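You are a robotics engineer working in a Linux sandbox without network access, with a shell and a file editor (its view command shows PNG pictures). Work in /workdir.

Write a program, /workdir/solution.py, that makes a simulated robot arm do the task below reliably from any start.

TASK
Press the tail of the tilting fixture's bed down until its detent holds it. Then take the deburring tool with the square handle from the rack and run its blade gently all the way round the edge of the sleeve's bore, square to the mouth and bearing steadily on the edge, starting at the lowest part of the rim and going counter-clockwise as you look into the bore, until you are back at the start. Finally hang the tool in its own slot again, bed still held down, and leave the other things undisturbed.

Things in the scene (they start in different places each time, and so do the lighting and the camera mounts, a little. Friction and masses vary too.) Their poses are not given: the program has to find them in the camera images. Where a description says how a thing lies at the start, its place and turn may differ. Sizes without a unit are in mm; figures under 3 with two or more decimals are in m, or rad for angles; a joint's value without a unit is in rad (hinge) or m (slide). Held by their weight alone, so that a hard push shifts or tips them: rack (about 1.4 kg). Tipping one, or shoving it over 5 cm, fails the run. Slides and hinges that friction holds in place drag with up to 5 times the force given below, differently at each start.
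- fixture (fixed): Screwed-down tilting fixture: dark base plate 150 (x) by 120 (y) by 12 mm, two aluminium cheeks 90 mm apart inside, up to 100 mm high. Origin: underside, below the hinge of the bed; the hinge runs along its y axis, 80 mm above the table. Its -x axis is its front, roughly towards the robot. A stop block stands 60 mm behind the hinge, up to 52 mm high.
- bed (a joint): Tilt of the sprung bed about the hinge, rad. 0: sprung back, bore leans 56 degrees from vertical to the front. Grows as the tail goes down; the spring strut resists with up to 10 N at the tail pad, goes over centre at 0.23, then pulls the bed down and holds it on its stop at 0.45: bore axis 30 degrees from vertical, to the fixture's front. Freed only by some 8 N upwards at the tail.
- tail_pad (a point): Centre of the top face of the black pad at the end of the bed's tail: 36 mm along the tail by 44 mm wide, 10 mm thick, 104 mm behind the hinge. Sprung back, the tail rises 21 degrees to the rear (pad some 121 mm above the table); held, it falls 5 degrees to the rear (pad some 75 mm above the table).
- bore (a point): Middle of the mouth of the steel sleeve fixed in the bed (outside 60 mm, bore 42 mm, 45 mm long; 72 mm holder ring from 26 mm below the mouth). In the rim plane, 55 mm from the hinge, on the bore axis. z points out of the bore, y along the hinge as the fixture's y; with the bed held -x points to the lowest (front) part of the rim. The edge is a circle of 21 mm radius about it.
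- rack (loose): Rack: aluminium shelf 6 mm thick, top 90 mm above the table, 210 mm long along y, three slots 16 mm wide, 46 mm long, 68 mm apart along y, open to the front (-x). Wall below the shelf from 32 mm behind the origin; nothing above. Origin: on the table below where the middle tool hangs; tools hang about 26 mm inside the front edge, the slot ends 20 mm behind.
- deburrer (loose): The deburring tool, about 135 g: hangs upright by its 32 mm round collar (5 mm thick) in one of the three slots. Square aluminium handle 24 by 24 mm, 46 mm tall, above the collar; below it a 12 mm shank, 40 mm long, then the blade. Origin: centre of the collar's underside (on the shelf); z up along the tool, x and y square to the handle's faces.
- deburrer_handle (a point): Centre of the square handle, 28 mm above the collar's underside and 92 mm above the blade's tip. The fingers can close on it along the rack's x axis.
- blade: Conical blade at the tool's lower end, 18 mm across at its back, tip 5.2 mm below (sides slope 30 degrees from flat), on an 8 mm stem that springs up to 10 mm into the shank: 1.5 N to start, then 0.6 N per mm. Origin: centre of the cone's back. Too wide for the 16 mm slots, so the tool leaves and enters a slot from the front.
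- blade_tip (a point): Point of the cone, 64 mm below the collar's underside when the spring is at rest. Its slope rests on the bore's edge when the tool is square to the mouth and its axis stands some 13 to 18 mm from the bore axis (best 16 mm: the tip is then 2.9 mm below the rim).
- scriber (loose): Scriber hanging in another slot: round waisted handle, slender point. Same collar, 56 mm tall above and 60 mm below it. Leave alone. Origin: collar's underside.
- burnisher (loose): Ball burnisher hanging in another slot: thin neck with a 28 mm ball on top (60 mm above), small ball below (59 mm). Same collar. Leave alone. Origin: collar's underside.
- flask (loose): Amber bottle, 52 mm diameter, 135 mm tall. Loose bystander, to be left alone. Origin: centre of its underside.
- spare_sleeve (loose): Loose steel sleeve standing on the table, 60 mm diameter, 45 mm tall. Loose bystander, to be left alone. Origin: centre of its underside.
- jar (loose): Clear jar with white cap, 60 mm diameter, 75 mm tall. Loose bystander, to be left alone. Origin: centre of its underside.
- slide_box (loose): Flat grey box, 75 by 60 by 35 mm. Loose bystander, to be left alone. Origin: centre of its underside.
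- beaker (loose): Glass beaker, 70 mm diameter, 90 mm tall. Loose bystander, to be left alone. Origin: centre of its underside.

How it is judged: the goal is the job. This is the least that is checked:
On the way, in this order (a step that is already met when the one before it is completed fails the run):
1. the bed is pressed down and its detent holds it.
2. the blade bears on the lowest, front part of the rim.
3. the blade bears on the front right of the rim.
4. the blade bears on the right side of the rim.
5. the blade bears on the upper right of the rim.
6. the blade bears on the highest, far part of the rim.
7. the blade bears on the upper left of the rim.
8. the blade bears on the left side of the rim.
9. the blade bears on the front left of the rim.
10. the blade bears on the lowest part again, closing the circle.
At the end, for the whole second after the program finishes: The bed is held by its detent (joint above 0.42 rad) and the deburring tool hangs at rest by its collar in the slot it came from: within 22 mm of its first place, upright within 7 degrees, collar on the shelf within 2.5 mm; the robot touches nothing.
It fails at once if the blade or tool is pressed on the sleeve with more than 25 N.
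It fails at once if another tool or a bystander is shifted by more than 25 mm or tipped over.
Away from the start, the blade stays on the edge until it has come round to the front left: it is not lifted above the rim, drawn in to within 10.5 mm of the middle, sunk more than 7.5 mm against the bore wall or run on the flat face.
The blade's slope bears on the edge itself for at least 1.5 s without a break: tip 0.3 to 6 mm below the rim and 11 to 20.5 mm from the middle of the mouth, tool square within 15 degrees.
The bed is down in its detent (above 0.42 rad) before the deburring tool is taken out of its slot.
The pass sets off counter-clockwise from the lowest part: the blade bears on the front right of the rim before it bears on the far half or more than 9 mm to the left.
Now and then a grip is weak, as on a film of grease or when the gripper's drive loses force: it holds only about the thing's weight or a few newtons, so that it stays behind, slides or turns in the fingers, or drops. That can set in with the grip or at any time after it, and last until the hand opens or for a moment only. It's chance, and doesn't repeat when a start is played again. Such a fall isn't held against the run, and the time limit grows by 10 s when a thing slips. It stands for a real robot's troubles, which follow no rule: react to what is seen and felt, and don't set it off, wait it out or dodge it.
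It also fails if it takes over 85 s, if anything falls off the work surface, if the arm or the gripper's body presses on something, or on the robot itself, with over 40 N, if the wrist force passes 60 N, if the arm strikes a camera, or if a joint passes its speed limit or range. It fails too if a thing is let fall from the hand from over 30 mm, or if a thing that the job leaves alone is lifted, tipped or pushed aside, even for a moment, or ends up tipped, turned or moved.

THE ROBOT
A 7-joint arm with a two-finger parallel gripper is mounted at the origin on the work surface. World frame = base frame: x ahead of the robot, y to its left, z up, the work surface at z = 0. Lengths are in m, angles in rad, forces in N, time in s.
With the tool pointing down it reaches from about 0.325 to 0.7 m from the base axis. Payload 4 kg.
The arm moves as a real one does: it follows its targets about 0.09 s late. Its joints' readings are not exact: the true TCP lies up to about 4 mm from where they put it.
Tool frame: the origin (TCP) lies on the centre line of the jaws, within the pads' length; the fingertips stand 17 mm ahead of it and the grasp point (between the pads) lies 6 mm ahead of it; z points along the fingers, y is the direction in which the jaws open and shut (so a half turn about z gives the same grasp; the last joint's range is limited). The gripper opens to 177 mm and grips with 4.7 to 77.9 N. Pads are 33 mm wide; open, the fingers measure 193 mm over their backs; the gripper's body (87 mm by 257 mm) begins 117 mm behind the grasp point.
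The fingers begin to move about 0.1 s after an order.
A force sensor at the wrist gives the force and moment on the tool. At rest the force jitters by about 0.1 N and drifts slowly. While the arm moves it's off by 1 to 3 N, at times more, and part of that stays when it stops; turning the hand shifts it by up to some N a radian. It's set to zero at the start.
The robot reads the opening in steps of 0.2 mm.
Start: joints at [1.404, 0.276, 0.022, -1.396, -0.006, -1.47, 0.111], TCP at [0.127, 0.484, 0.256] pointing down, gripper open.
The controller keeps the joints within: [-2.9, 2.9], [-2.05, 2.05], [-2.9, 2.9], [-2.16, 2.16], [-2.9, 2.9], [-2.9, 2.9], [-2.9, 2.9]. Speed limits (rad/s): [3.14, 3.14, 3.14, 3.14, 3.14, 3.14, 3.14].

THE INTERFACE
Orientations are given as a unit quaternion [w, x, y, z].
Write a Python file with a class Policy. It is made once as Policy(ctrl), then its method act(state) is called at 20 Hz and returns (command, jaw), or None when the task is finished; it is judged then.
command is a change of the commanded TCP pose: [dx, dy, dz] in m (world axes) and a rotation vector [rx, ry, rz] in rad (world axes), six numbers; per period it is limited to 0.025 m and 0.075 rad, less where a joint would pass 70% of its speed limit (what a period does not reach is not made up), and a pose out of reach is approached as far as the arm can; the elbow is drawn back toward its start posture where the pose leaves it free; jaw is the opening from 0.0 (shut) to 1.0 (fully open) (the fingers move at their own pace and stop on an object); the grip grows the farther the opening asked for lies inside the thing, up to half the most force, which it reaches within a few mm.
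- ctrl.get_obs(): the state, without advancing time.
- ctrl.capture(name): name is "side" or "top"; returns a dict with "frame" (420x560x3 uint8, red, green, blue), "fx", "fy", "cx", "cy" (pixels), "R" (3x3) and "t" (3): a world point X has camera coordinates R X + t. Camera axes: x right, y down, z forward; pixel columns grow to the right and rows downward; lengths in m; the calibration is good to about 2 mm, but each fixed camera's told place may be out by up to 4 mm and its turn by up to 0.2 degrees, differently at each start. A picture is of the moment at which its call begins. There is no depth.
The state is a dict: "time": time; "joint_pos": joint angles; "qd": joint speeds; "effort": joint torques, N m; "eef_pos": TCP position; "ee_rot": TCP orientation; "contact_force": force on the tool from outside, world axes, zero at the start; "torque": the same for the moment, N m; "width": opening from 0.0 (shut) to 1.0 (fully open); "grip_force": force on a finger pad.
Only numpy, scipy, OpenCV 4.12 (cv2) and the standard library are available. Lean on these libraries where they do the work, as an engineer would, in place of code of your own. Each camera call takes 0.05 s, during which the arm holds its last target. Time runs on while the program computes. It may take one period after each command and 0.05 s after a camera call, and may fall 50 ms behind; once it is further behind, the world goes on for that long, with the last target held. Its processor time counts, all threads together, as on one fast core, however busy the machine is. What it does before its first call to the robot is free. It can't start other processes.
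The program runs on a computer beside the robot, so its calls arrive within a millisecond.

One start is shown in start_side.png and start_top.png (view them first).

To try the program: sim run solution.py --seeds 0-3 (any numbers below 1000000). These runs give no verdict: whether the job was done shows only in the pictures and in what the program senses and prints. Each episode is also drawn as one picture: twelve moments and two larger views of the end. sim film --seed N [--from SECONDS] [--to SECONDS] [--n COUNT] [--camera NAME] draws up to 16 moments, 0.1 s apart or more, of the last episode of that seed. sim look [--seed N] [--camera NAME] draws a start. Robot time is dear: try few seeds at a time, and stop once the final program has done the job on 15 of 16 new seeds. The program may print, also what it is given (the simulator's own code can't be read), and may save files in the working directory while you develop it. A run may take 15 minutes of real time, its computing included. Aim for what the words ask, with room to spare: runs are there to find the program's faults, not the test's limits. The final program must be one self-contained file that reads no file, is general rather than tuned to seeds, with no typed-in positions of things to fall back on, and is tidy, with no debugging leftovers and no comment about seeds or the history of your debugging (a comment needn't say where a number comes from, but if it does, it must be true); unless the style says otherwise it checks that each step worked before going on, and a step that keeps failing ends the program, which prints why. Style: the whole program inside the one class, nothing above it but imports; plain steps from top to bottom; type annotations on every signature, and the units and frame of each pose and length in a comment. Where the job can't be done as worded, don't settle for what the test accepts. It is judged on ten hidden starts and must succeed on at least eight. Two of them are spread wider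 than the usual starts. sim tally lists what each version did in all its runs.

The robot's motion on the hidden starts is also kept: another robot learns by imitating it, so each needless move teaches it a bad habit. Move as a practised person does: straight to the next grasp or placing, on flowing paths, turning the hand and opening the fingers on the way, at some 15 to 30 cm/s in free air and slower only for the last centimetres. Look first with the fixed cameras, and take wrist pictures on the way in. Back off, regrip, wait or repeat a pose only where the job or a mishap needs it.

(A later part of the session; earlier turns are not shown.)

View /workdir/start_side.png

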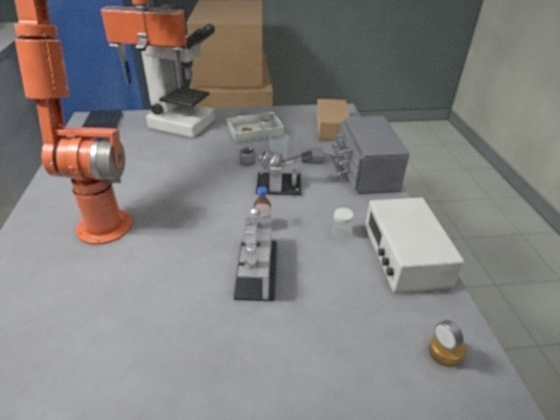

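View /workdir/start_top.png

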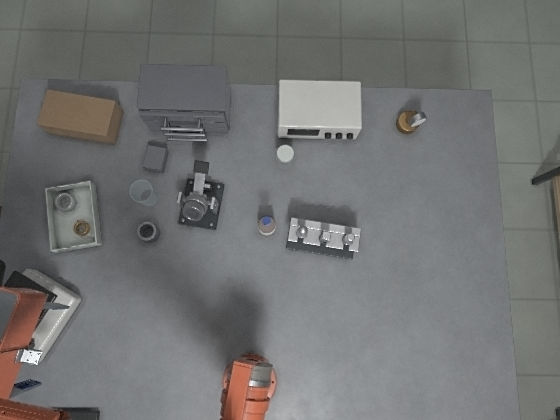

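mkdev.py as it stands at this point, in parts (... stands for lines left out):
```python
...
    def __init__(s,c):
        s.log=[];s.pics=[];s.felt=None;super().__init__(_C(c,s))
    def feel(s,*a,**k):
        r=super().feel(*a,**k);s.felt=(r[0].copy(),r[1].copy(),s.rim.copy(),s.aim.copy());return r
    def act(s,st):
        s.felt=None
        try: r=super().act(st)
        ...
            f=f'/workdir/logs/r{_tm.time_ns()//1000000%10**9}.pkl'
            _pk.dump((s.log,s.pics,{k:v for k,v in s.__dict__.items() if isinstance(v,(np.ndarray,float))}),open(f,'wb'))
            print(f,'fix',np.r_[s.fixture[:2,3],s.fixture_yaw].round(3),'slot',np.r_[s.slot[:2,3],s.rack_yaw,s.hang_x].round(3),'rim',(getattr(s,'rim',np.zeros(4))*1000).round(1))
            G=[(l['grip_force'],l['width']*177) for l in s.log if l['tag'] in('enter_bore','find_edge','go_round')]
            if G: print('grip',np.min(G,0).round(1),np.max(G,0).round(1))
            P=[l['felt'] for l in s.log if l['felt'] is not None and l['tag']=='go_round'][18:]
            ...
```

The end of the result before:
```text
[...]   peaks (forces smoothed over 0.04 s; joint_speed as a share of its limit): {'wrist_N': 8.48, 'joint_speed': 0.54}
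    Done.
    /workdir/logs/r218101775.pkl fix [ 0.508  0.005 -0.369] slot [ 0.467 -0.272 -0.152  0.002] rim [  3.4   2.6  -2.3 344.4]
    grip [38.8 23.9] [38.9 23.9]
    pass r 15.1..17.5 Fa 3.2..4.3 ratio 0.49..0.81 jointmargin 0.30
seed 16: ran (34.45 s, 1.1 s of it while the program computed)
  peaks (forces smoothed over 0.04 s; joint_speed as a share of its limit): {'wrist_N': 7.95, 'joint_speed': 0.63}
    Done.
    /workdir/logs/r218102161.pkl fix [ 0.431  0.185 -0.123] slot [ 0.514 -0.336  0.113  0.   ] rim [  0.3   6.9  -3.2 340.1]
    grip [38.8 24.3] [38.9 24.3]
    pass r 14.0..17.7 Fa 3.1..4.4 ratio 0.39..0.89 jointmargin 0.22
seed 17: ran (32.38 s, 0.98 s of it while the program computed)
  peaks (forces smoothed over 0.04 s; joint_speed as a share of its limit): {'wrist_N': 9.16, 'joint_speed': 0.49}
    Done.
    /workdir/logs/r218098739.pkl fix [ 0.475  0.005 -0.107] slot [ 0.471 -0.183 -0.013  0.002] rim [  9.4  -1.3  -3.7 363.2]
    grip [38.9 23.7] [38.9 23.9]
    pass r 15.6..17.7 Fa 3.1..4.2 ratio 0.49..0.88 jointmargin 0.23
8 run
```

```bash
cd /workdir; python3 pp.py /tmp/a.png logs/r218102161.pkl logs/r218103907.pkl logs/r218073138.pkl logs/r218072574.pkl; python3 plot.py logs/r218071099.pkl /tmp/b.png; cat > reg.py <<'E'
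from util import *
from solution import Policy
import glob
class C:
    def __init__(s,p): s.p=list(p)
    def capture(s,n): return s.p.pop(0)[2]
rows=[]
for f in sorted(glob.glob('logs/r*.pkl')):
    log,pics,info=pickle.load(open(f,'rb'))
    if 'rim' not in info or '217928953' in f: continue
    p=Policy(C(pics));R=[];o=p.refine
    p.refine=lambda *a:(R.append(o(*a)),R[-1])[1]
    p.survey();rows.append(np.r_[info['rim'][:3]*1000,(R[1]-R[0])[:2]*1000,(R[3]-R[2])[:2]*1000,R[0][2],R[2][2]]);print(rows[-1].round(1))
A=np.array(rows);print(A.mean(0),A.std(0))
for cols in([3,4],[5,6],[3,4,5,6],[5,6,7]):
  X=np.c_[A[:,cols],np.ones(len(A))];w=np.linalg.lstsq(X,A[:,:3],rcond=None)[0];print(cols,w.T.round(2).tolist(),(A[:,:3]-X@w).std(0))
print(np.corrcoef(A[:,:3].T))
E
OMP_NUM_THREADS=1 python3 reg.py
```

View /tmp/a.png

View /tmp/b.png

```text
[  8.4  -1.8  -2.5   3.9 -12.3   5.1 -10.6   0.4  -0.1]
[ 2.3 -0.4  0.3 -3.4  3.1 -1.5  2.  -0.3 -0.3]
[ 0.3  1.9 -1.1 -5.1 -1.6 -4.8 -1.9 -0.4  0.1]
[ 6.   1.2 -2.7 -0.   4.   2.2  0.4 -0.2 -0.3]
[ 0.3  5.2 -2.   0.1  3.1  3.5  0.2 -0.3 -0.3]
[ 2.9  5.7 -2.9 -0.2 -4.9  1.2 -0.7  0.1 -0.3]
[ 4.8  4.2 -3.2 -0.7  4.2 -1.6  1.7 -0.2  0.1]
[ 4.3  1.5 -2.2 -2.2 11.1 -0.5  5.9 -0.3  0.1]
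[ 3.   4.4 -3.1 -1.5 -3.7  0.6 -3.4  0.2 -0.1]
[  5.   -0.1  -2.1 -10.4   1.8  -7.5  -2.4   0.2   0.2]
[ 1.7  0.7 -1.1 -5.7  2.5 -4.8  3.5 -0.2 -0.3]
[ 5.6  1.8 -3.2 -7.6  2.6 -2.4  1.6 -0.3 -0.3]
[ 1.6  3.3 -2.4  5.7  4.7  5.9  1.5 -0.4 -0.3]
[ 1.5  4.4 -1.3  3.1  0.5  3.4  4.  -0.1 -0.2]
[ 9.4 -1.3 -3.7  3.1 -3.7  3.3 -4.1 -0.1 -0. ]
[ 3.4  2.6 -2.3 -1.1 -6.8 -0.4 -1.  -0.4 -0.2]
[ 0.3  6.9 -3.2 -0.4  1.8  3.8  2.4 -0.1  0.1]
[ 10.5  -1.   -4.2  -1.3 -10.   -0.9  -4.5   0.3   0.1]
[ 3.961   2.1967 -2.3867 -1.3271 -0.1896  0.2474 -0.2999 -0.1159 -0.1162] [3.0081 2.4987 1.0597 3.9606 5.6127 3.5679 3.7277 0.2391 0.1726]
[3, 4] [[-0.01, -0.25, 3.9], [0.15, 0.15, 2.43], [-0.04, 0.06, -2.43]] [2.665  2.3256 0.984 ]
[5, 6] [[-0.05, -0.47, 3.83], [0.24, 0.34, 2.24], [-0.07, 0.09, -2.34]] [2.4581 2.0515 0.9611]
[3, 4, 5, 6] [[0.24, 0.06, -0.28, -0.53, 4.2], [-0.36, -0.18, 0.6, 0.55, 1.71], [0.08, 0.03, -0.15, 0.06, -2.22]] [2.4313 1.936  0.9521]
[5, 6, 7] [[-0.02, -0.3, 3.83, 4.32], [0.25, 0.39, 1.18, 2.39], [-0.08, 0.01, -1.78, -2.57]] [2.3639 2.0409 0.9085]
[[ 1.     -0.7048 -0.589 ]
 [-0.7048  1.     -0.0814]
 [-0.589  -0.0814  1.    ]]
```

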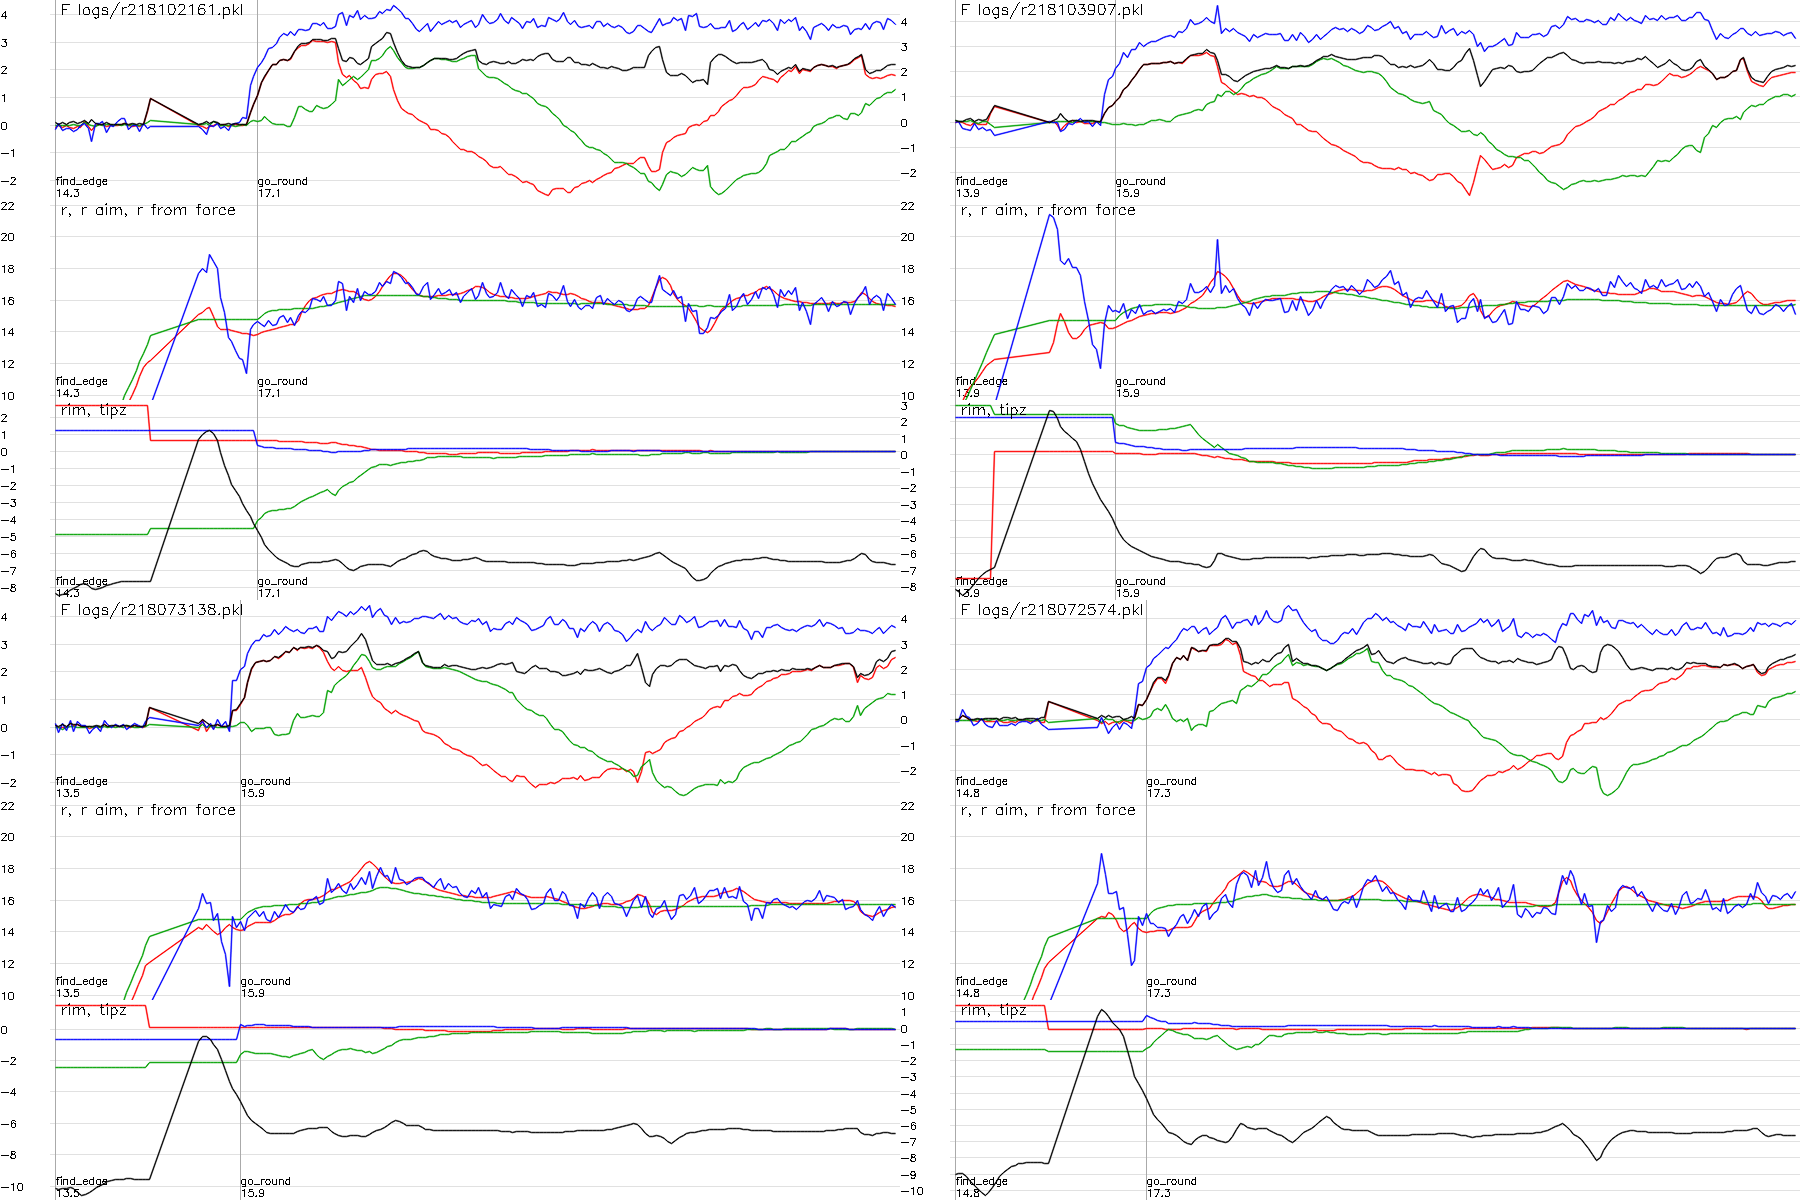

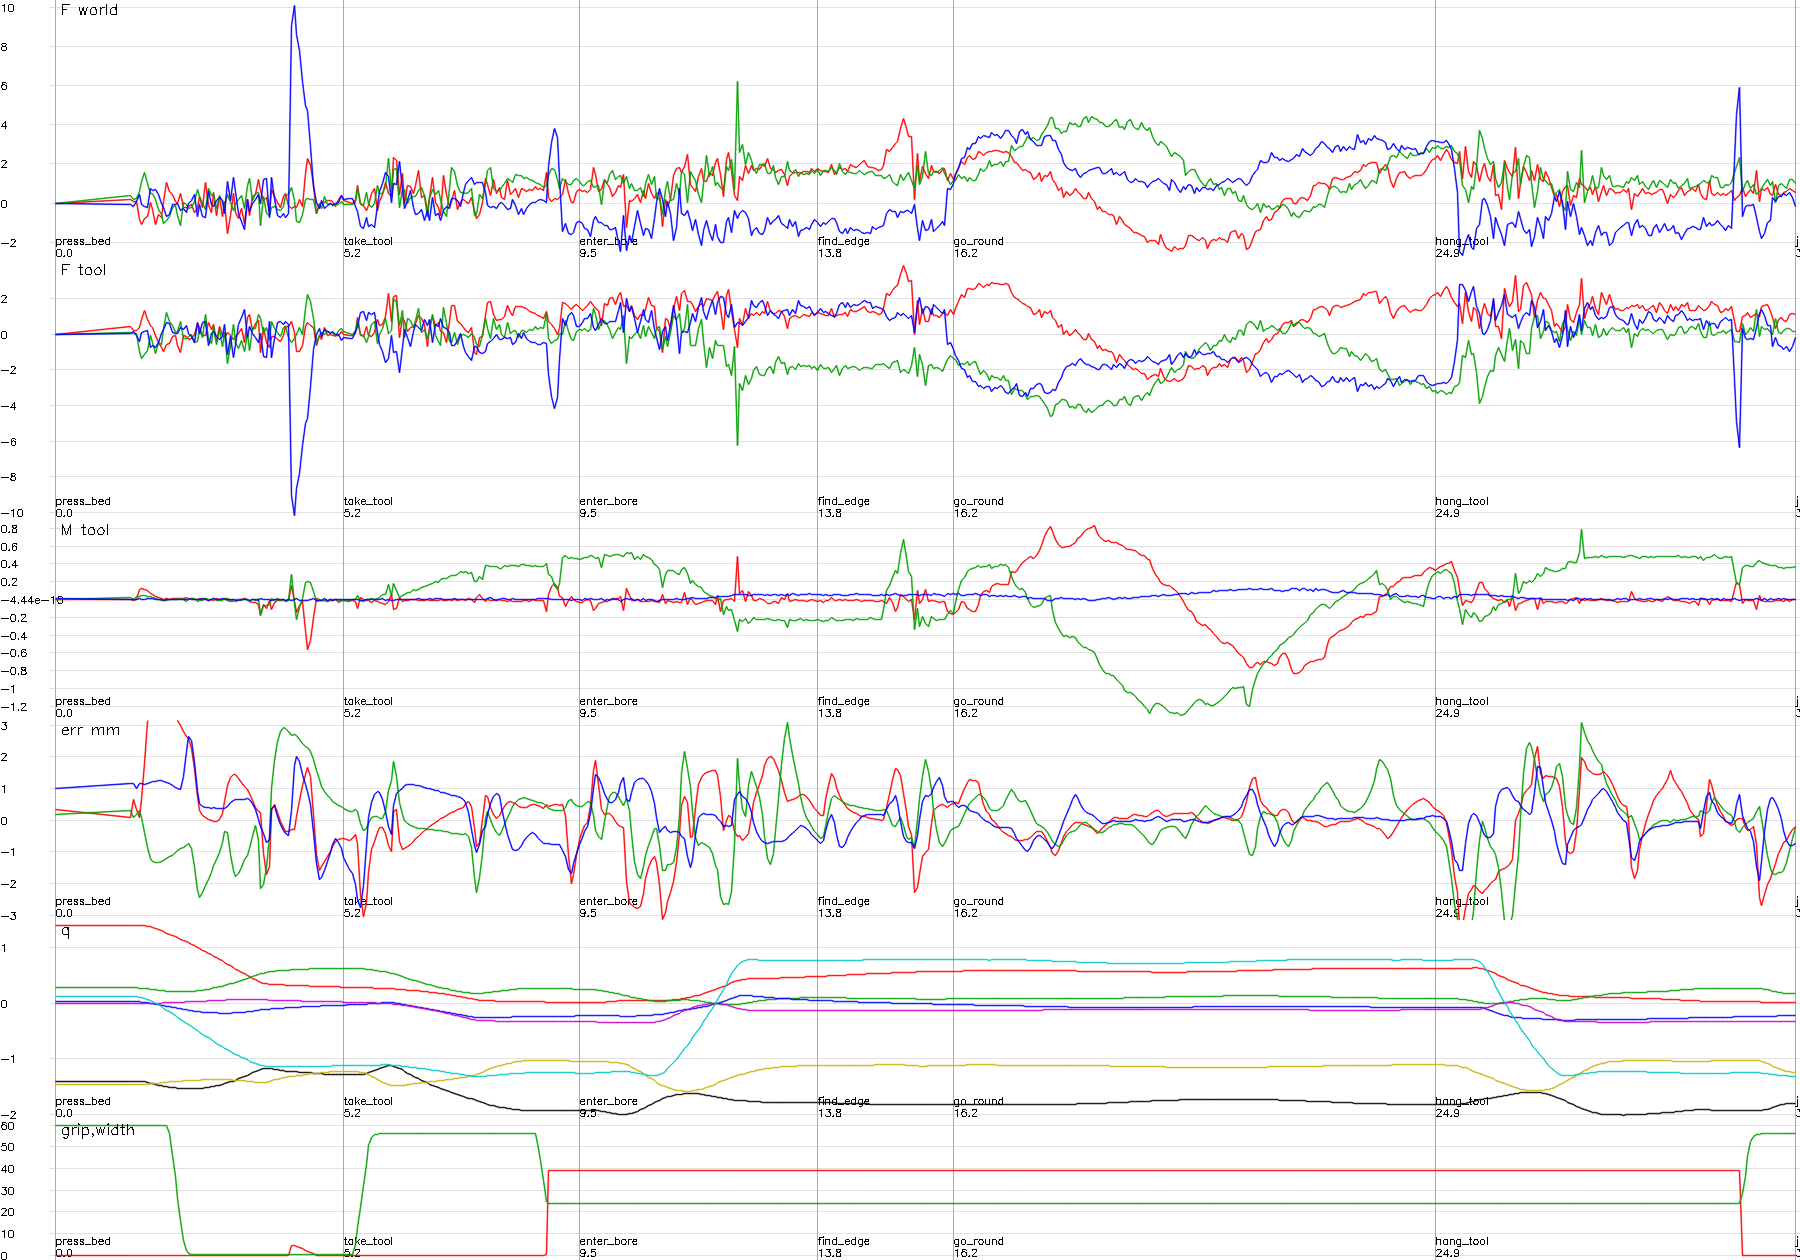

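```bash
cd /workdir; python3 - <<'E'
s=open('solution.py').read()
a=s.index("    Step = Generator");b=s.index("    # ------------------------------------------------------------------ touch")
s=s[:a]+'''    Step = Generator[tuple[np.ndarray, float], None, Any]  # yields one command per period
    Solid = tuple[str, np.ndarray]  # name and the (2, n, 3) corners of a prism's two ends, m

    PERIOD = 0.05  # s
    TRIES = 3
    FAST = 0.28  # m/s in free air
    TURN_RATE = 1.0  # rad/s
    STROKE = 0.177  # m, full opening of the jaws
    GAP = 0.056  # m, opening with which the fingers pass the handle
    GRASP_AHEAD = 0.006  # m from the TCP to the grasp point, along the fingers
    FINGERTIP = 0.011  # m from the grasp point to the fingertips
    SENSOR_BEHIND = 0.24  # m from the grasp point back to the force sensor
    WRIST_BEHIND = 0.378  # m from the grasp point back to the wrist joint

    SLOTS = (0.068, 0.0, -0.068)  # m, rack y
    SHELF = 0.090  # m, world z of the shelf's top
    FRONT = -0.048  # m, rack x at which the blade passes the shelf
    ABOVE = 0.155  # m above the shelf, height of the collar when carried
    TIP_DEPTH = 0.064  # m from the collar's underside down to the blade's tip
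    # How the tool sits in the hand: its slant to the fingers (rad), and how far the grasp point
    # lies above the collar's underside and off the tool's axis (m). In line with the fingers the
    # tool could not be brought square to a bore near the robot: the elbow would reach its limit.
    GRIP = np.array([np.radians(24), 0.027, 0.0])

    BORE_TILT = np.radians(30)  # rad from vertical, bed held
    EDGE = 0.021  # m, radius of the bore
    BLADE = 0.009  # m, radius of the cone's back
    SLOPE = np.tan(np.radians(30))  # rise of the cone per radius
    TRACK = 0.0157  # m from the bore's axis to the tool's during the pass
    DIP = 0.009  # m, depth of the tip while it feels for the wall
    PRELOAD, SPRING = 1.5, 600.0  # N and N/m of the blade's spring
    BEARING = 3.6  # N along the tool during the pass
    PASS_TIME = 8.0  # s
    # A rim is the middle of the mouth as the arm feels it (m, in the bore frame that the cameras
    # give) and the blade's angle of friction (rad). This one is the mean felt in trial runs.
    USUAL_RIM = np.array([0.0037, 0.0022, -0.0023, 0.33])

    class Failure(Exception):
        """The job cannot go on."""

    class Slip(Failure):
        """The tool is still in the hand, but does not sit or bear as it should."""

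    def __init__(self, ctrl: Any) -> None:
        self.ctrl = ctrl
        self.jaw = 1.0
        self.steps = self.job()

    def act(self, state: dict) -> Optional[tuple[np.ndarray, float]]:
        self.state = state
        try:
            return next(self.steps, None)
        except self.Failure as why:
            print(f"Stopped at {state['time']:.1f} s: {why}.")
            return None

    # ------------------------------------------------------------------ the job

    def job(self) -> Step:
        self.start_servo()
        self.survey()
        yield from self.press_bed()
        yield from self.reach_for_tool()
        for _ in range(self.TRIES):
            yield from self.grip_tool()
            try:
                yield from self.carry_to_bore()
                yield from self.find_edge()
                yield from self.go_round()
            except self.Slip as why:
                print(f"At {self.state['time']:.1f} s {why}; hanging the tool up to grip it afresh.")
                yield from self.hang_tool(slipped=True)
                continue
            yield from self.hang_tool(slipped=False)
            yield from self.glide([(self.ref + [0, 0, 0.07, 0, 0], 0.2)])
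            print("Done.")
            return
        raise self.Failure(f"the pass failed {self.TRIES} times")

    def survey(self) -> None:
        """Find the fixture, the rack and the deburring tool in the fixed cameras."""
        top, side = self.look("top", 2), self.look("side", 2)
        self.backdrop = side["detail"]

        fixture = self.fixture_model(0.0)
        shades = {"plate": -1, "pad": -1, "cheek": 1}
        outlines = [(corners[1], shades[name]) for name, corners in fixture if name in shades]
        fixture_top = self.refine(top, fixture, self.search(top, outlines, "fixture"), 3)

        rack = self.rack_model()
        outlines = [(dict(rack)["plate"][1, [3, 0]], -1), (dict(rack)["shelf"][1], 1)]
        for y in self.SLOTS:
            rack += self.hung_model("scriber", self.frame(0, y, self.SHELF), top["eye"])
        rack_top = self.refine(top, rack, self.search(top, outlines, "rack"), 3)
        rack_side = self.refine(side, rack, rack_top, 2)

        # Each camera's mount is a little out, so meet halfway between the two.
        halfway = (rack_side - rack_top) / 2
        self.side_shift = self.frame(*halfway[:2])  # from the world to where the side camera puts it
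        x, y, self.fixture_yaw = fixture_top + halfway
        self.fixture = self.frame(x, y, 0, self.fixture_yaw)
        self.bore = self.fixture @ self.frame(z=0.080, pitch=-self.BORE_TILT) @ self.frame(z=0.055)
        x, y, rack_yaw = rack_top + halfway
        slot_y, self.hang_x = self.identify_tool([(top, rack_top, 1.0), (side, rack_side, 0.5)])
        self.slot = self.frame(x, y, 0, rack_yaw) @ self.frame(0, slot_y, self.SHELF)

        # The hand leans to the rack's left, unless that brings the wrist too near the base.
        self.grip = self.GRIP
        wrist = self.place(self.slot, [self.FRONT, self.WRIST_BEHIND * np.sin(self.GRIP[0]), 0])
        self.lean_right = np.hypot(*wrist[:2]) < 0.35
        self.rack_heading = rack_yaw - np.pi * self.lean_right

    def press_bed(self) -> Step:
        """Push the tail pad over centre with the shut fingers, following its arc."""
        far = np.hypot(*self.place(self.fixture, [0.1, 0, 0])[:2]) > 0.72
        heading, lean = (-np.pi / 2, 0.14) if far or self.lean_right else (0.0, 0.0)

        def fingertips_at(x: float, z: float) -> np.ndarray:  # m, fixture frame
            grasp = self.place(self.fixture, [x - lean * self.FINGERTIP, 0, z + self.FINGERTIP])
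            return np.r_[grasp, self.fixture_yaw + heading, lean]

        self.jaw = 0.0
        route = [(fingertips_at(0.088, 0.185), self.FAST)]
        for bottom in (0.084, 0.081, 0.078):
            route += [(fingertips_at(0.096, 0.140), 0.16), (fingertips_at(0.103, 0.100), 0.06),
                      (fingertips_at(0.104, bottom), 0.06)]
            if (yield from self.glide(route, lambda: self.state["contact_force"][2] > 30)):
                raise self.Failure("the tail of the bed does not give way")
            yield from self.pause(0.1)
            if self.bed_is_down():
                return
            route = []
        raise self.Failure("the bed does not stay down")

    def reach_for_tool(self) -> Step:
        """Rise off the pad and bring the parted fingers down over the handle."""
        self.jaw = self.GAP / self.STROKE
        route = [(self.ref + [0, 0, 0.11, 0, 0], 0.25), (self.in_slot(self.hang_x, 0, 0.095), self.FAST),
                 (self.in_slot(self.hang_x, 0, 0.045), 0.2), (self.in_slot(self.hang_x, 0, 0), 0.09)]
        if (yield from self.glide(route, lambda: self.state["contact_force"][2] > 12)):
            raise self.Failure("the fingers met something on the way to the handle")

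    def grip_tool(self) -> Step:
        """Close on the handle and lift the collar off the shelf; the tool's weight must follow."""
        self.grip = self.GRIP
        for _ in range(self.TRIES):
            seat = self.in_slot(self.hang_x, 0, 0)
            if not np.allclose(self.ref, seat):
                yield from self.glide([(seat, 0.06)])
            self.jaw = 0.0
            yield from self.pause(0.15)
            self.tare()
            yield from self.pause(1.0, lambda: self.state["grip_force"] > 30)
            if not 0.022 < self.opening() < 0.028:
                raise self.Failure(f"the fingers closed to {self.opening():.3f} m, not on the square handle")
            if self.state["grip_force"] > 30:
                yield from self.glide([(self.in_slot(self.hang_x, 0, 0.009), 0.04)], smooth=4)
                yield from self.pause(0.25)
                if self.state["grip_force"] > 30 and self.weight() > 0.9:
                    return
                yield from self.set_down(self.hang_x, 0, 0.009)
            print(f"At {self.state['time']:.1f} s the grip did not hold; gripping again.")
            yield from self.release()
        raise self.Failure("the fingers cannot hold the tool")

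    def carry_to_bore(self) -> Step:
        """Draw the tool out of the slot, carry it over and dip the blade into the bore."""
        middle = self.USUAL_RIM[:3]
        self.aim = middle + [0, 0, 0.02]  # m, bore frame: where the unsprung tip is sent
        self.least_grip = self.state["grip_force"]
        yield from self.carry([(self.in_slot(self.FRONT, 0, 0.018), 0.09), (self.in_slot(self.FRONT, 0, 0.06), 0.18),
                               (self.in_slot(self.FRONT, 0, self.ABOVE), 0.25),
                               (self.in_bore(middle + [0, 0, 0.06]), self.FAST), (self.in_bore(self.aim), 0.14)])
        self.check_grip()
        self.tare()
        self.aim = middle - [0, 0, self.DIP]
        if (yield from self.glide([(self.in_bore(self.aim), 0.045)],
                                  lambda: np.linalg.norm(self.blade_force()) > 3.5, smooth=6)):
            raise self.Slip("the blade met the sleeve on its way into the bore")
        yield from self.pause(0.2)
        self.tare()

    def find_edge(self) -> Step:
        """Touch the front wall lightly to learn where the edge is, then settle on it."""
        self.touches, self.rim = [], self.USUAL_RIM
        while not self.touches:
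            if self.feel(sliding=False)[2] > self.PRELOAD or self.aim[0] < self.rim[0] - 0.025:
                raise self.Slip("the blade did not find the wall of the bore")
            self.aim[0] -= 0.012 * self.PERIOD
            yield self.servo(self.in_bore(self.aim))
        x, y, z = self.rim[:3]
        self.aim = np.array([x - self.TRACK + 0.001, y, z - 0.0015])
        yield from self.glide([(self.in_bore([x - self.EDGE + self.BLADE + 0.0005, y, z - 0.003]), 0.03),
                               (self.in_bore(self.aim), 0.02)], smooth=4)
        while self.feel(sliding=False)[2] < self.PRELOAD + 0.5:
            if self.aim[2] < z - 0.009 or np.hypot(*self.blade_force()[:2]) > 6:
                raise self.Slip("the blade did not come down on the edge")
            self.aim[2] -= 0.008 * self.PERIOD
            yield self.servo(self.in_bore(self.aim), stiffen=0.5)

    def go_round(self) -> Step:
        """Load the blade's spring and run once round, to a little past the start."""
        depth = (self.EDGE - self.TRACK) * self.SLOPE + (self.BEARING - self.PRELOAD) / self.SPRING
        times = np.arange(-0.5, self.PASS_TIME + 0.2, self.PERIOD)
        rate = np.clip(np.minimum(times, self.PASS_TIME - times) / 0.8, 0, 1)
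        centre, astray = self.aim + [self.TRACK, 0, depth], 0
        for angle in np.radians(370) * np.cumsum(rate) / rate.sum():
            force = self.feel(sliding=angle > 0.15)
            push = np.hypot(*force[:2])
            bearing = 1.0 < force[2] < 9 and push < 6 and (push > 0.3 * force[2] or angle == 0)
            astray = 0 if bearing else astray + 1
            if astray > 5:
                raise self.Slip("the blade stopped bearing on the edge")
            centre += np.clip(0.3 * (self.rim[:3] - centre), -0.0003, 0.0003)
            self.aim = centre - [self.TRACK * np.cos(angle), self.TRACK * np.sin(angle), depth]
            yield self.servo(self.in_bore(self.aim), stiffen=0.5)

    def hang_tool(self, slipped: bool) -> Step:
        """Carry the tool back and hang it up; after a slip, look first how it sits in the hand."""
        route = [(self.in_bore(self.aim + [0.002, 0, 0.012]), 0.05),
                 (self.in_bore(self.aim + [0.006, 0, 0.07]), 0.2)]
        for _ in range(self.TRIES):
            height = 0.022 if slipped else 0.010  # m, of the collar over the shelf on the way in
            if slipped:
                shown = self.in_slot(self.FRONT, 0, self.ABOVE + 0.02)
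                shown[3] = -np.pi / 2
                yield from self.carry(route + [(shown, 0.2)])
                yield from self.pause(0.2)
                self.grip, route = self.see_grip(), []
            yield from self.carry(route + [(self.in_slot(self.FRONT, 0, self.ABOVE), self.FAST),
                                           (self.in_slot(self.FRONT, 0, 0.06), 0.22),
                                           (self.in_slot(self.FRONT, 0, height + 0.004), 0.12),
                                           (self.in_slot(self.FRONT + 0.005, 0, height), 0.04)])
            y = yield from self.feed_in(height)
            if y is not None:
                yield from self.set_down(self.hang_x, y, height)
                yield from self.release()
                return
            print(f"At {self.state['time']:.1f} s the tool did not enter its slot; looking at it.")
            slipped = True
            route = [(self.in_slot(self.FRONT, 0, height), 0.06), (self.in_slot(self.FRONT, 0, self.ABOVE), 0.2)]
        raise self.Failure("the tool does not go into its slot")

    def feed_in(self, height: float) -> Step:
        """Slide the shank into the slot, yielding to its sides; slot y (m), or None if blocked."""
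        self.tare()
        x, y = self.FRONT + 0.005, 0.0
        for _ in range(70):
            if x > self.hang_x - 0.0003:
                return y
            self.check_held()
            force = self.force_at(0.04) @ self.slot[:3, :3]
            speed = min(0.03 if x < -0.024 else 0.06, 0.012 + 5 * (self.hang_x - x))
            x += speed * np.clip(1 + force[0] / 1.5, -0.5, 1) * self.PERIOD
            y += 0.004 * (force[1] - np.clip(force[1], -0.3, 0.3)) * self.PERIOD
            yield self.servo(self.in_slot(x, y, height))
        return None

    def set_down(self, x: float, y: float, z: float) -> Step:
        """Lower the collar from x, y, z (m, slot frame) until the shelf takes the weight."""
        self.tare()
        while self.force_at(0.0)[2] < 1.2:
            if z < -0.015:
                raise self.Failure("the collar did not come down on the shelf")
            z -= (0.02 if z > 0.003 else 0.009) * self.PERIOD
            yield self.servo(self.in_slot(x, y, z))

    def release(self) -> Step:
        self.jaw = self.GAP / self.STROKE
        if not (yield from self.pause(1.5, lambda: self.opening() > 0.040)):
            raise self.Failure("the fingers do not open")

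'''+s[b:]
a=s.index("    def tare(");b=s.index("    def rim_misfit")
s=s[:a]+'''    def tare(self) -> None:
        self.zero = np.mean(self.wrenches, axis=0)

    def opening(self) -> float:
        """Gap between the pads, m."""
        return self.state["width"] * self.STROKE

    def check_held(self) -> None:
        self.least_grip = min(self.least_grip, self.state["grip_force"])
        if self.opening() < 0.010:
            raise self.Failure("the tool fell from the hand")

    def check_grip(self) -> None:
        self.check_held()
        if self.least_grip < 15:
            raise self.Slip("the grip was weak")

    def weight(self) -> float:
        """Weight (N) taken up since the tare, from its moment about the leaning hand's sensor."""
        lever = np.cross(self.measured()[1].apply([0, 0, self.SENSOR_BEHIND]), [0, 0, -1])
        return (np.mean(self.wrenches, axis=0) - self.zero)[3:] @ lever / (lever @ lever)

    def force_at(self, below: float) -> np.ndarray:
        """Force (N, world axes) on the tool, acting `below` m along it from the grasp point.

        The part across the lever is taken from the moment, which is far less noisy.
        """
        force, moment = np.split(np.r_[self.state["contact_force"], self.state["torque"]] - self.zero, 2)
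        lever = self.measured()[1].apply([0, 0, self.SENSOR_BEHIND]) - below * self.tool_frame(self.grip)[:3, 2]
        return (np.cross(moment, lever) + lever * (lever @ force)) / (lever @ lever)

    def blade_force(self) -> np.ndarray:
        """Force on the blade (N, bore axes)."""
        return self.force_at(self.grip[1] + self.TIP_DEPTH - 0.008) @ self.bore[:3, :3]

    def feel(self, sliding: bool) -> np.ndarray:
        """Return the force on the blade (N, bore axes), and refit the rim if it is a touch."""
        self.check_grip()
        tip = self.place(np.linalg.inv(self.bore) @ self.tool_frame(self.grip), [0, 0, -self.TIP_DEPTH])
        force = self.blade_force()
        push = np.hypot(*force[:2])
        on_wall = push > 0.6 and force[2] < 0.8 and not self.touches
        on_slope = force[2] > self.PRELOAD + 0.4 and push > 0.35 * force[2]
        if on_wall or on_slope:
            height = tip[2] + (force[2] - self.PRELOAD) / self.SPRING
            self.touches.append((*tip[:2], height, np.arctan2(force[1], force[0]), on_wall, sliding))
            self.rim = least_squares(self.rim_misfit, self.rim, args=(np.array(self.touches),),
                                     x_scale=[0.001, 0.001, 0.001, 0.1], loss="soft_l1", max_nfev=10).x
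        return force

'''+s[b:]
s=s.replace('''        """Misfits, in standard deviations, of a rim [x, y, z (bore frame), friction angle]."""
        x, y, height, bearing,''','''        """Misfits of a rim to the touches, in standard deviations.

        A touch is the sprung tip (m, bore frame), the direction of the force across the bore
        (rad), whether it was on the wall, and whether the blade was sliding round.
        """
        x, y, height, direction,''').replace("np.sin(bearing - ","np.sin(direction - ").replace("RIM_GUESS","USUAL_RIM")
a=s.index("    def in_slot(");b=s.index("    def measured(")
s=s[:a]+'''    def collar_to_hand(self, grip: np.ndarray) -> np.ndarray:
        """The tool's own frame in the hand's (origin at the grasp point) for a grip."""
        return self.frame(pitch=grip[0] + np.pi) @ self.frame(-grip[2], 0, -grip[1])

    def tool_frame(self, grip: np.ndarray) -> np.ndarray:
        """Frame of the held tool as the joints read."""
        return self.hand_frame() @ self.collar_to_hand(grip)

    def holding(self, collar: np.ndarray, heading: float, tilt: float) -> np.ndarray:
        """Hand pose with the collar at `collar` (m, world) and the tool at `tilt` about the jaw axis."""
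        pose = np.r_[collar, heading, max(tilt - self.grip[0], -np.pi / 4)]
        pose[:3] -= self.orientation(pose).apply(self.collar_to_hand(self.grip)[:3, 3])
        return pose

    def in_slot(self, x: float, y: float, z: float) -> np.ndarray:
        """Hand pose that holds the tool upright, its collar at x, y, z (m, slot frame)."""
        return self.holding(self.place(self.slot, [x, y, z]), self.rack_heading, 0.0)

    def in_bore(self, tip: Sequence[float]) -> np.ndarray:
        """Hand pose that holds the tool square to the mouth, its tip at `tip` (m, bore frame)."""
        collar = self.place(self.bore, np.add(tip, [0, 0, self.TIP_DEPTH]))
        return self.holding(collar, self.fixture_yaw - np.pi / 2, self.BORE_TILT)

    def hand_frame(self) -> np.ndarray:
        frame = np.eye(4)
        frame[:3, 3], hand = self.measured()
        frame[:3, :3] = hand.as_matrix()
        return frame

'''+s[b:]
s=s.replace("deque(maxlen=20)","deque(maxlen=3)  # latest [force (N), moment (N m)], world axes")
s=s.replace('''    def pause(self''','''    def carry(self, route: list[tuple[np.ndarray, float]]) -> Step:
        """Glide with the tool in the hand, watching that it stays there and meets nothing."""
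        for command in self.glide(route):
            self.check_held()
            if np.linalg.norm(np.mean(self.wrenches, axis=0)[:3]) > 20:
                raise self.Failure("the tool struck something on the way")
            yield command

    def pause(self''')
s=s.replace('''    def tool_model(self, kind: str, frame: np.ndarray, eye: np.ndarray, tag: str)''','''    def hung_model(self, kind: str, frame: np.ndarray, eye: np.ndarray)''')
s=s.replace('"collar" + tag','kind + " collar"').replace('"handle" + tag','kind').replace('"neck" + tag','"neck"').replace('"ball" + tag','"ball"').replace('"gleam" + tag','"gleam"')
s=s.replace("self.tool_model(kind, self.frame(along, slot, self.SHELF), eye, kind)","self.hung_model(kind, self.frame(along, slot, self.SHELF), eye)")
s=s.replace('''    # ------------------------------------------------------------------ vision
''','''    def held_model(self, grip: np.ndarray) -> list[Solid]:
        """The deburring tool and the finger nearer the side camera, in the hand's frame."""
        tool = self.collar_to_hand(grip)
        return [self.rod("blade", 9, (-61, -58.8), tool), self.rod("stem", 4, (-58.8, -40), tool),
                self.rod("shank", 6, (-40, 0), tool), self.rod("collar", 16, (0, 5), tool),
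                self.box("handle", (-12, 12), (-12, 12), (5, 51), tool),
                self.box("finger", (-16.5, 16.5), (12, 20), (-70, 11))]

    # ------------------------------------------------------------------ vision
''')
a=s.index("    def bed_is_down(")
s=s[:a]+'''    def bed_is_down(self) -> bool:
        """Whether the side camera shows the bed on its stop rather than sprung back."""
        view, fixture = self.look("side", 1), self.side_shift @ self.fixture
        models = [self.fixture_model(tilt) for tilt in (0.0, 0.45)]
        window = self.window(view, models[0] + models[1], fixture, 3)
        back, down = (self.match(view, model, fixture, window) for model in models)
        return down > back

    def see_grip(self) -> np.ndarray:
        """How the tool sits in the hand (see GRIP), seen by the side camera along the jaw axis."""
        view, hand = self.look("side", 2), self.side_shift @ self.hand_frame()
        window = self.window(view, [self.box("", (-50, 100), (-10, 10), (-10, 125))], hand, 3)
        unit = np.array([0.08, 0.005, 0.005])

        def cost(steps: Sequence[float]) -> float:
            return -self.match(view, self.held_model(self.GRIP + unit * steps), hand, window)

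        guess = np.array(min(itertools.product(range(-7, 8), range(-2, 6), (-1.5, 0, 1.5)), key=cost))
        options = {"initial_simplex": guess + np.vstack([np.zeros(3), 0.7 * np.eye(3)]), "xatol": 0.05, "fatol": np.inf}
        return self.GRIP + unit * minimize(cost, guess, method="Nelder-Mead", options=options).x
'''
open('solution.py','w').write(s)
s=open('mkdev.py').read()
s=s.replace("s.felt=(r[0].copy(),r[1].copy(),","s.felt=(s.place(np.linalg.inv(s.bore)@s.tool_frame(s.grip),[0,0,-s.TIP_DEPTH]),r.copy(),")
s=s.replace("    def act(s,st):","    def weight(s):\n        w=super().weight();print('weight %.2f'%w);return w\n    def see_grip(s):\n        s.seen=getattr(s,'seen',[]);H=s.side_shift@s.hand_frame();g=super().see_grip();s.H=H;print('seen grip',np.degrees(g[0]).round(1),(g[1:]*1000).round(1));return g\n    def act(s,st):").replace("'enter_bore'","'carry_to_bore'")
open('mkdev.py','w').write(s)
E
cat > x_look.py <<'E'
_D=Policy
class Policy(_D):
    def hang_tool(s,slipped): yield from super().hang_tool(True)
E
python3 -c "
from solution import *
p=Policy(None);p.grip=p.GRIP;p.slot=np.eye(4);p.rack_heading=0;q=p.in_slot(0,0,0);print(q);H=np.eye(4);H[:3,:3]=p.orientation(q).as_matrix();H[:3,3]=q[:3];print((H@p.collar_to_hand(p.grip)).round(3))"
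python3 mkdev.py x_look.py; sim run dev.py --seeds 13,18,19,20 | grep -v -e drawn -e printed
```

```text
[-1.94315521e-18  9.48804034e-18  2.70000000e-02  0.00000000e+00
 -4.18879020e-01]
[[-0.  1. -0.  0.]
 [-1. -0.  0.  0.]
 [ 0.  0.  1.  0.]
 [ 0.  0.  0.  1.]]
seed 13: stopped at 36.02 s: the program stopped with an error, or used up its computing time (36.02 s, 2.57 s of it while the program computed)
  peaks (forces smoothed over 0.04 s; joint_speed as a share of its limit): {'wrist_N': 8.9, 'joint_speed': 0.54}
    Traceback (most recent call last):
      File "/workdir/dev.py", line 706, in act
        print(f,'fix',np.r_[s.fixture[:2,3],s.fixture_yaw].round(3),'slot',np.r_[s.slot[:2,3],s.rack_yaw,s.hang_x].round(3),'rim',(getattr(s,'rim',np.zeros(4))*1000).round(1))
                                                                                              ^^^^^^^^^^
    AttributeError: 'Policy' object has no attribute 'rack_yaw'
    weight 1.29
    seen grip 22.5 [26.1 -1.3]
    Done.
seed 18: stopped at 36.96 s: the program stopped with an error, or used up its computing time (36.96 s, 2.56 s of it while the program computed)
  peaks (forces smoothed over 0.04 s; joint_speed as a share of its limit): {'wrist_N': 8.69, 'joint_speed': 0.7}
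    Traceback (most recent call last):
      File "/workdir/dev.py", line 706, in act
        print(f,'fix',np.r_[s.fixture[:2,3],s.fixture_yaw].round(3),'slot',np.r_[s.slot[:2,3],s.rack_yaw,s.hang_x].round(3),'rim',(getattr(s,'rim',np.zeros(4))*1000).round(1))
                                                                                              ^^^^^^^^^^
    AttributeError: 'Policy' object has no attribute 'rack_yaw'
    weight 1.33
    seen grip 19.4 [18.7  0.5]
    Done.
seed 19: stopped at 47.53 s: the program stopped with an error, or used up its computing time (47.53 s, 3.53 s of it while the program computed)
  peaks (forces smoothed over 0.04 s; joint_speed as a share of its limit): {'wrist_N': 8.32, 'joint_speed': 0.6}
    Traceback (most recent call last):
      File "/workdir/dev.py", line 706, in act
        print(f,'fix',np.r_[s.fixture[:2,3],s.fixture_yaw].round(3),'slot',np.r_[s.slot[:2,3],s.rack_yaw,s.hang_x].round(3),'rim',(getattr(s,'rim',np.zeros(4))*1000).round(1))
                                                                                              ^^^^^^^^^^
    AttributeError: 'Policy' object has no attribute 'rack_yaw'
    weight 1.69
    seen grip 3.4 [53.7 -8.6]
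    At 36.3 s the tool did not enter its slot; looking at it.
    seen grip 23.4 [25.4 -4.3]
    Done.
seed 20: stopped at 37.08 s: the program stopped with an error, or used up its computing time (37.08 s, 2.53 s of it while the program computed)
  peaks (forces smoothed over 0.04 s; joint_speed as a share of its limit): {'wrist_N': 8.88, 'joint_speed': 0.7}
    Traceback (most recent call last):
      File "/workdir/dev.py", line 706, in act
        print(f,'fix',np.r_[s.fixture[:2,3],s.fixture_yaw].round(3),'slot',np.r_[s.slot[:2,3],s.rack_yaw,s.hang_x].round(3),'rim',(getattr(s,'rim',np.zeros(4))*1000).round(1))
                                                                                              ^^^^^^^^^^
    AttributeError: 'Policy' object has no attribute 'rack_yaw'
    weight 1.61
    seen grip 23.9 [29.1  0.8]
    Done.
4 run
```

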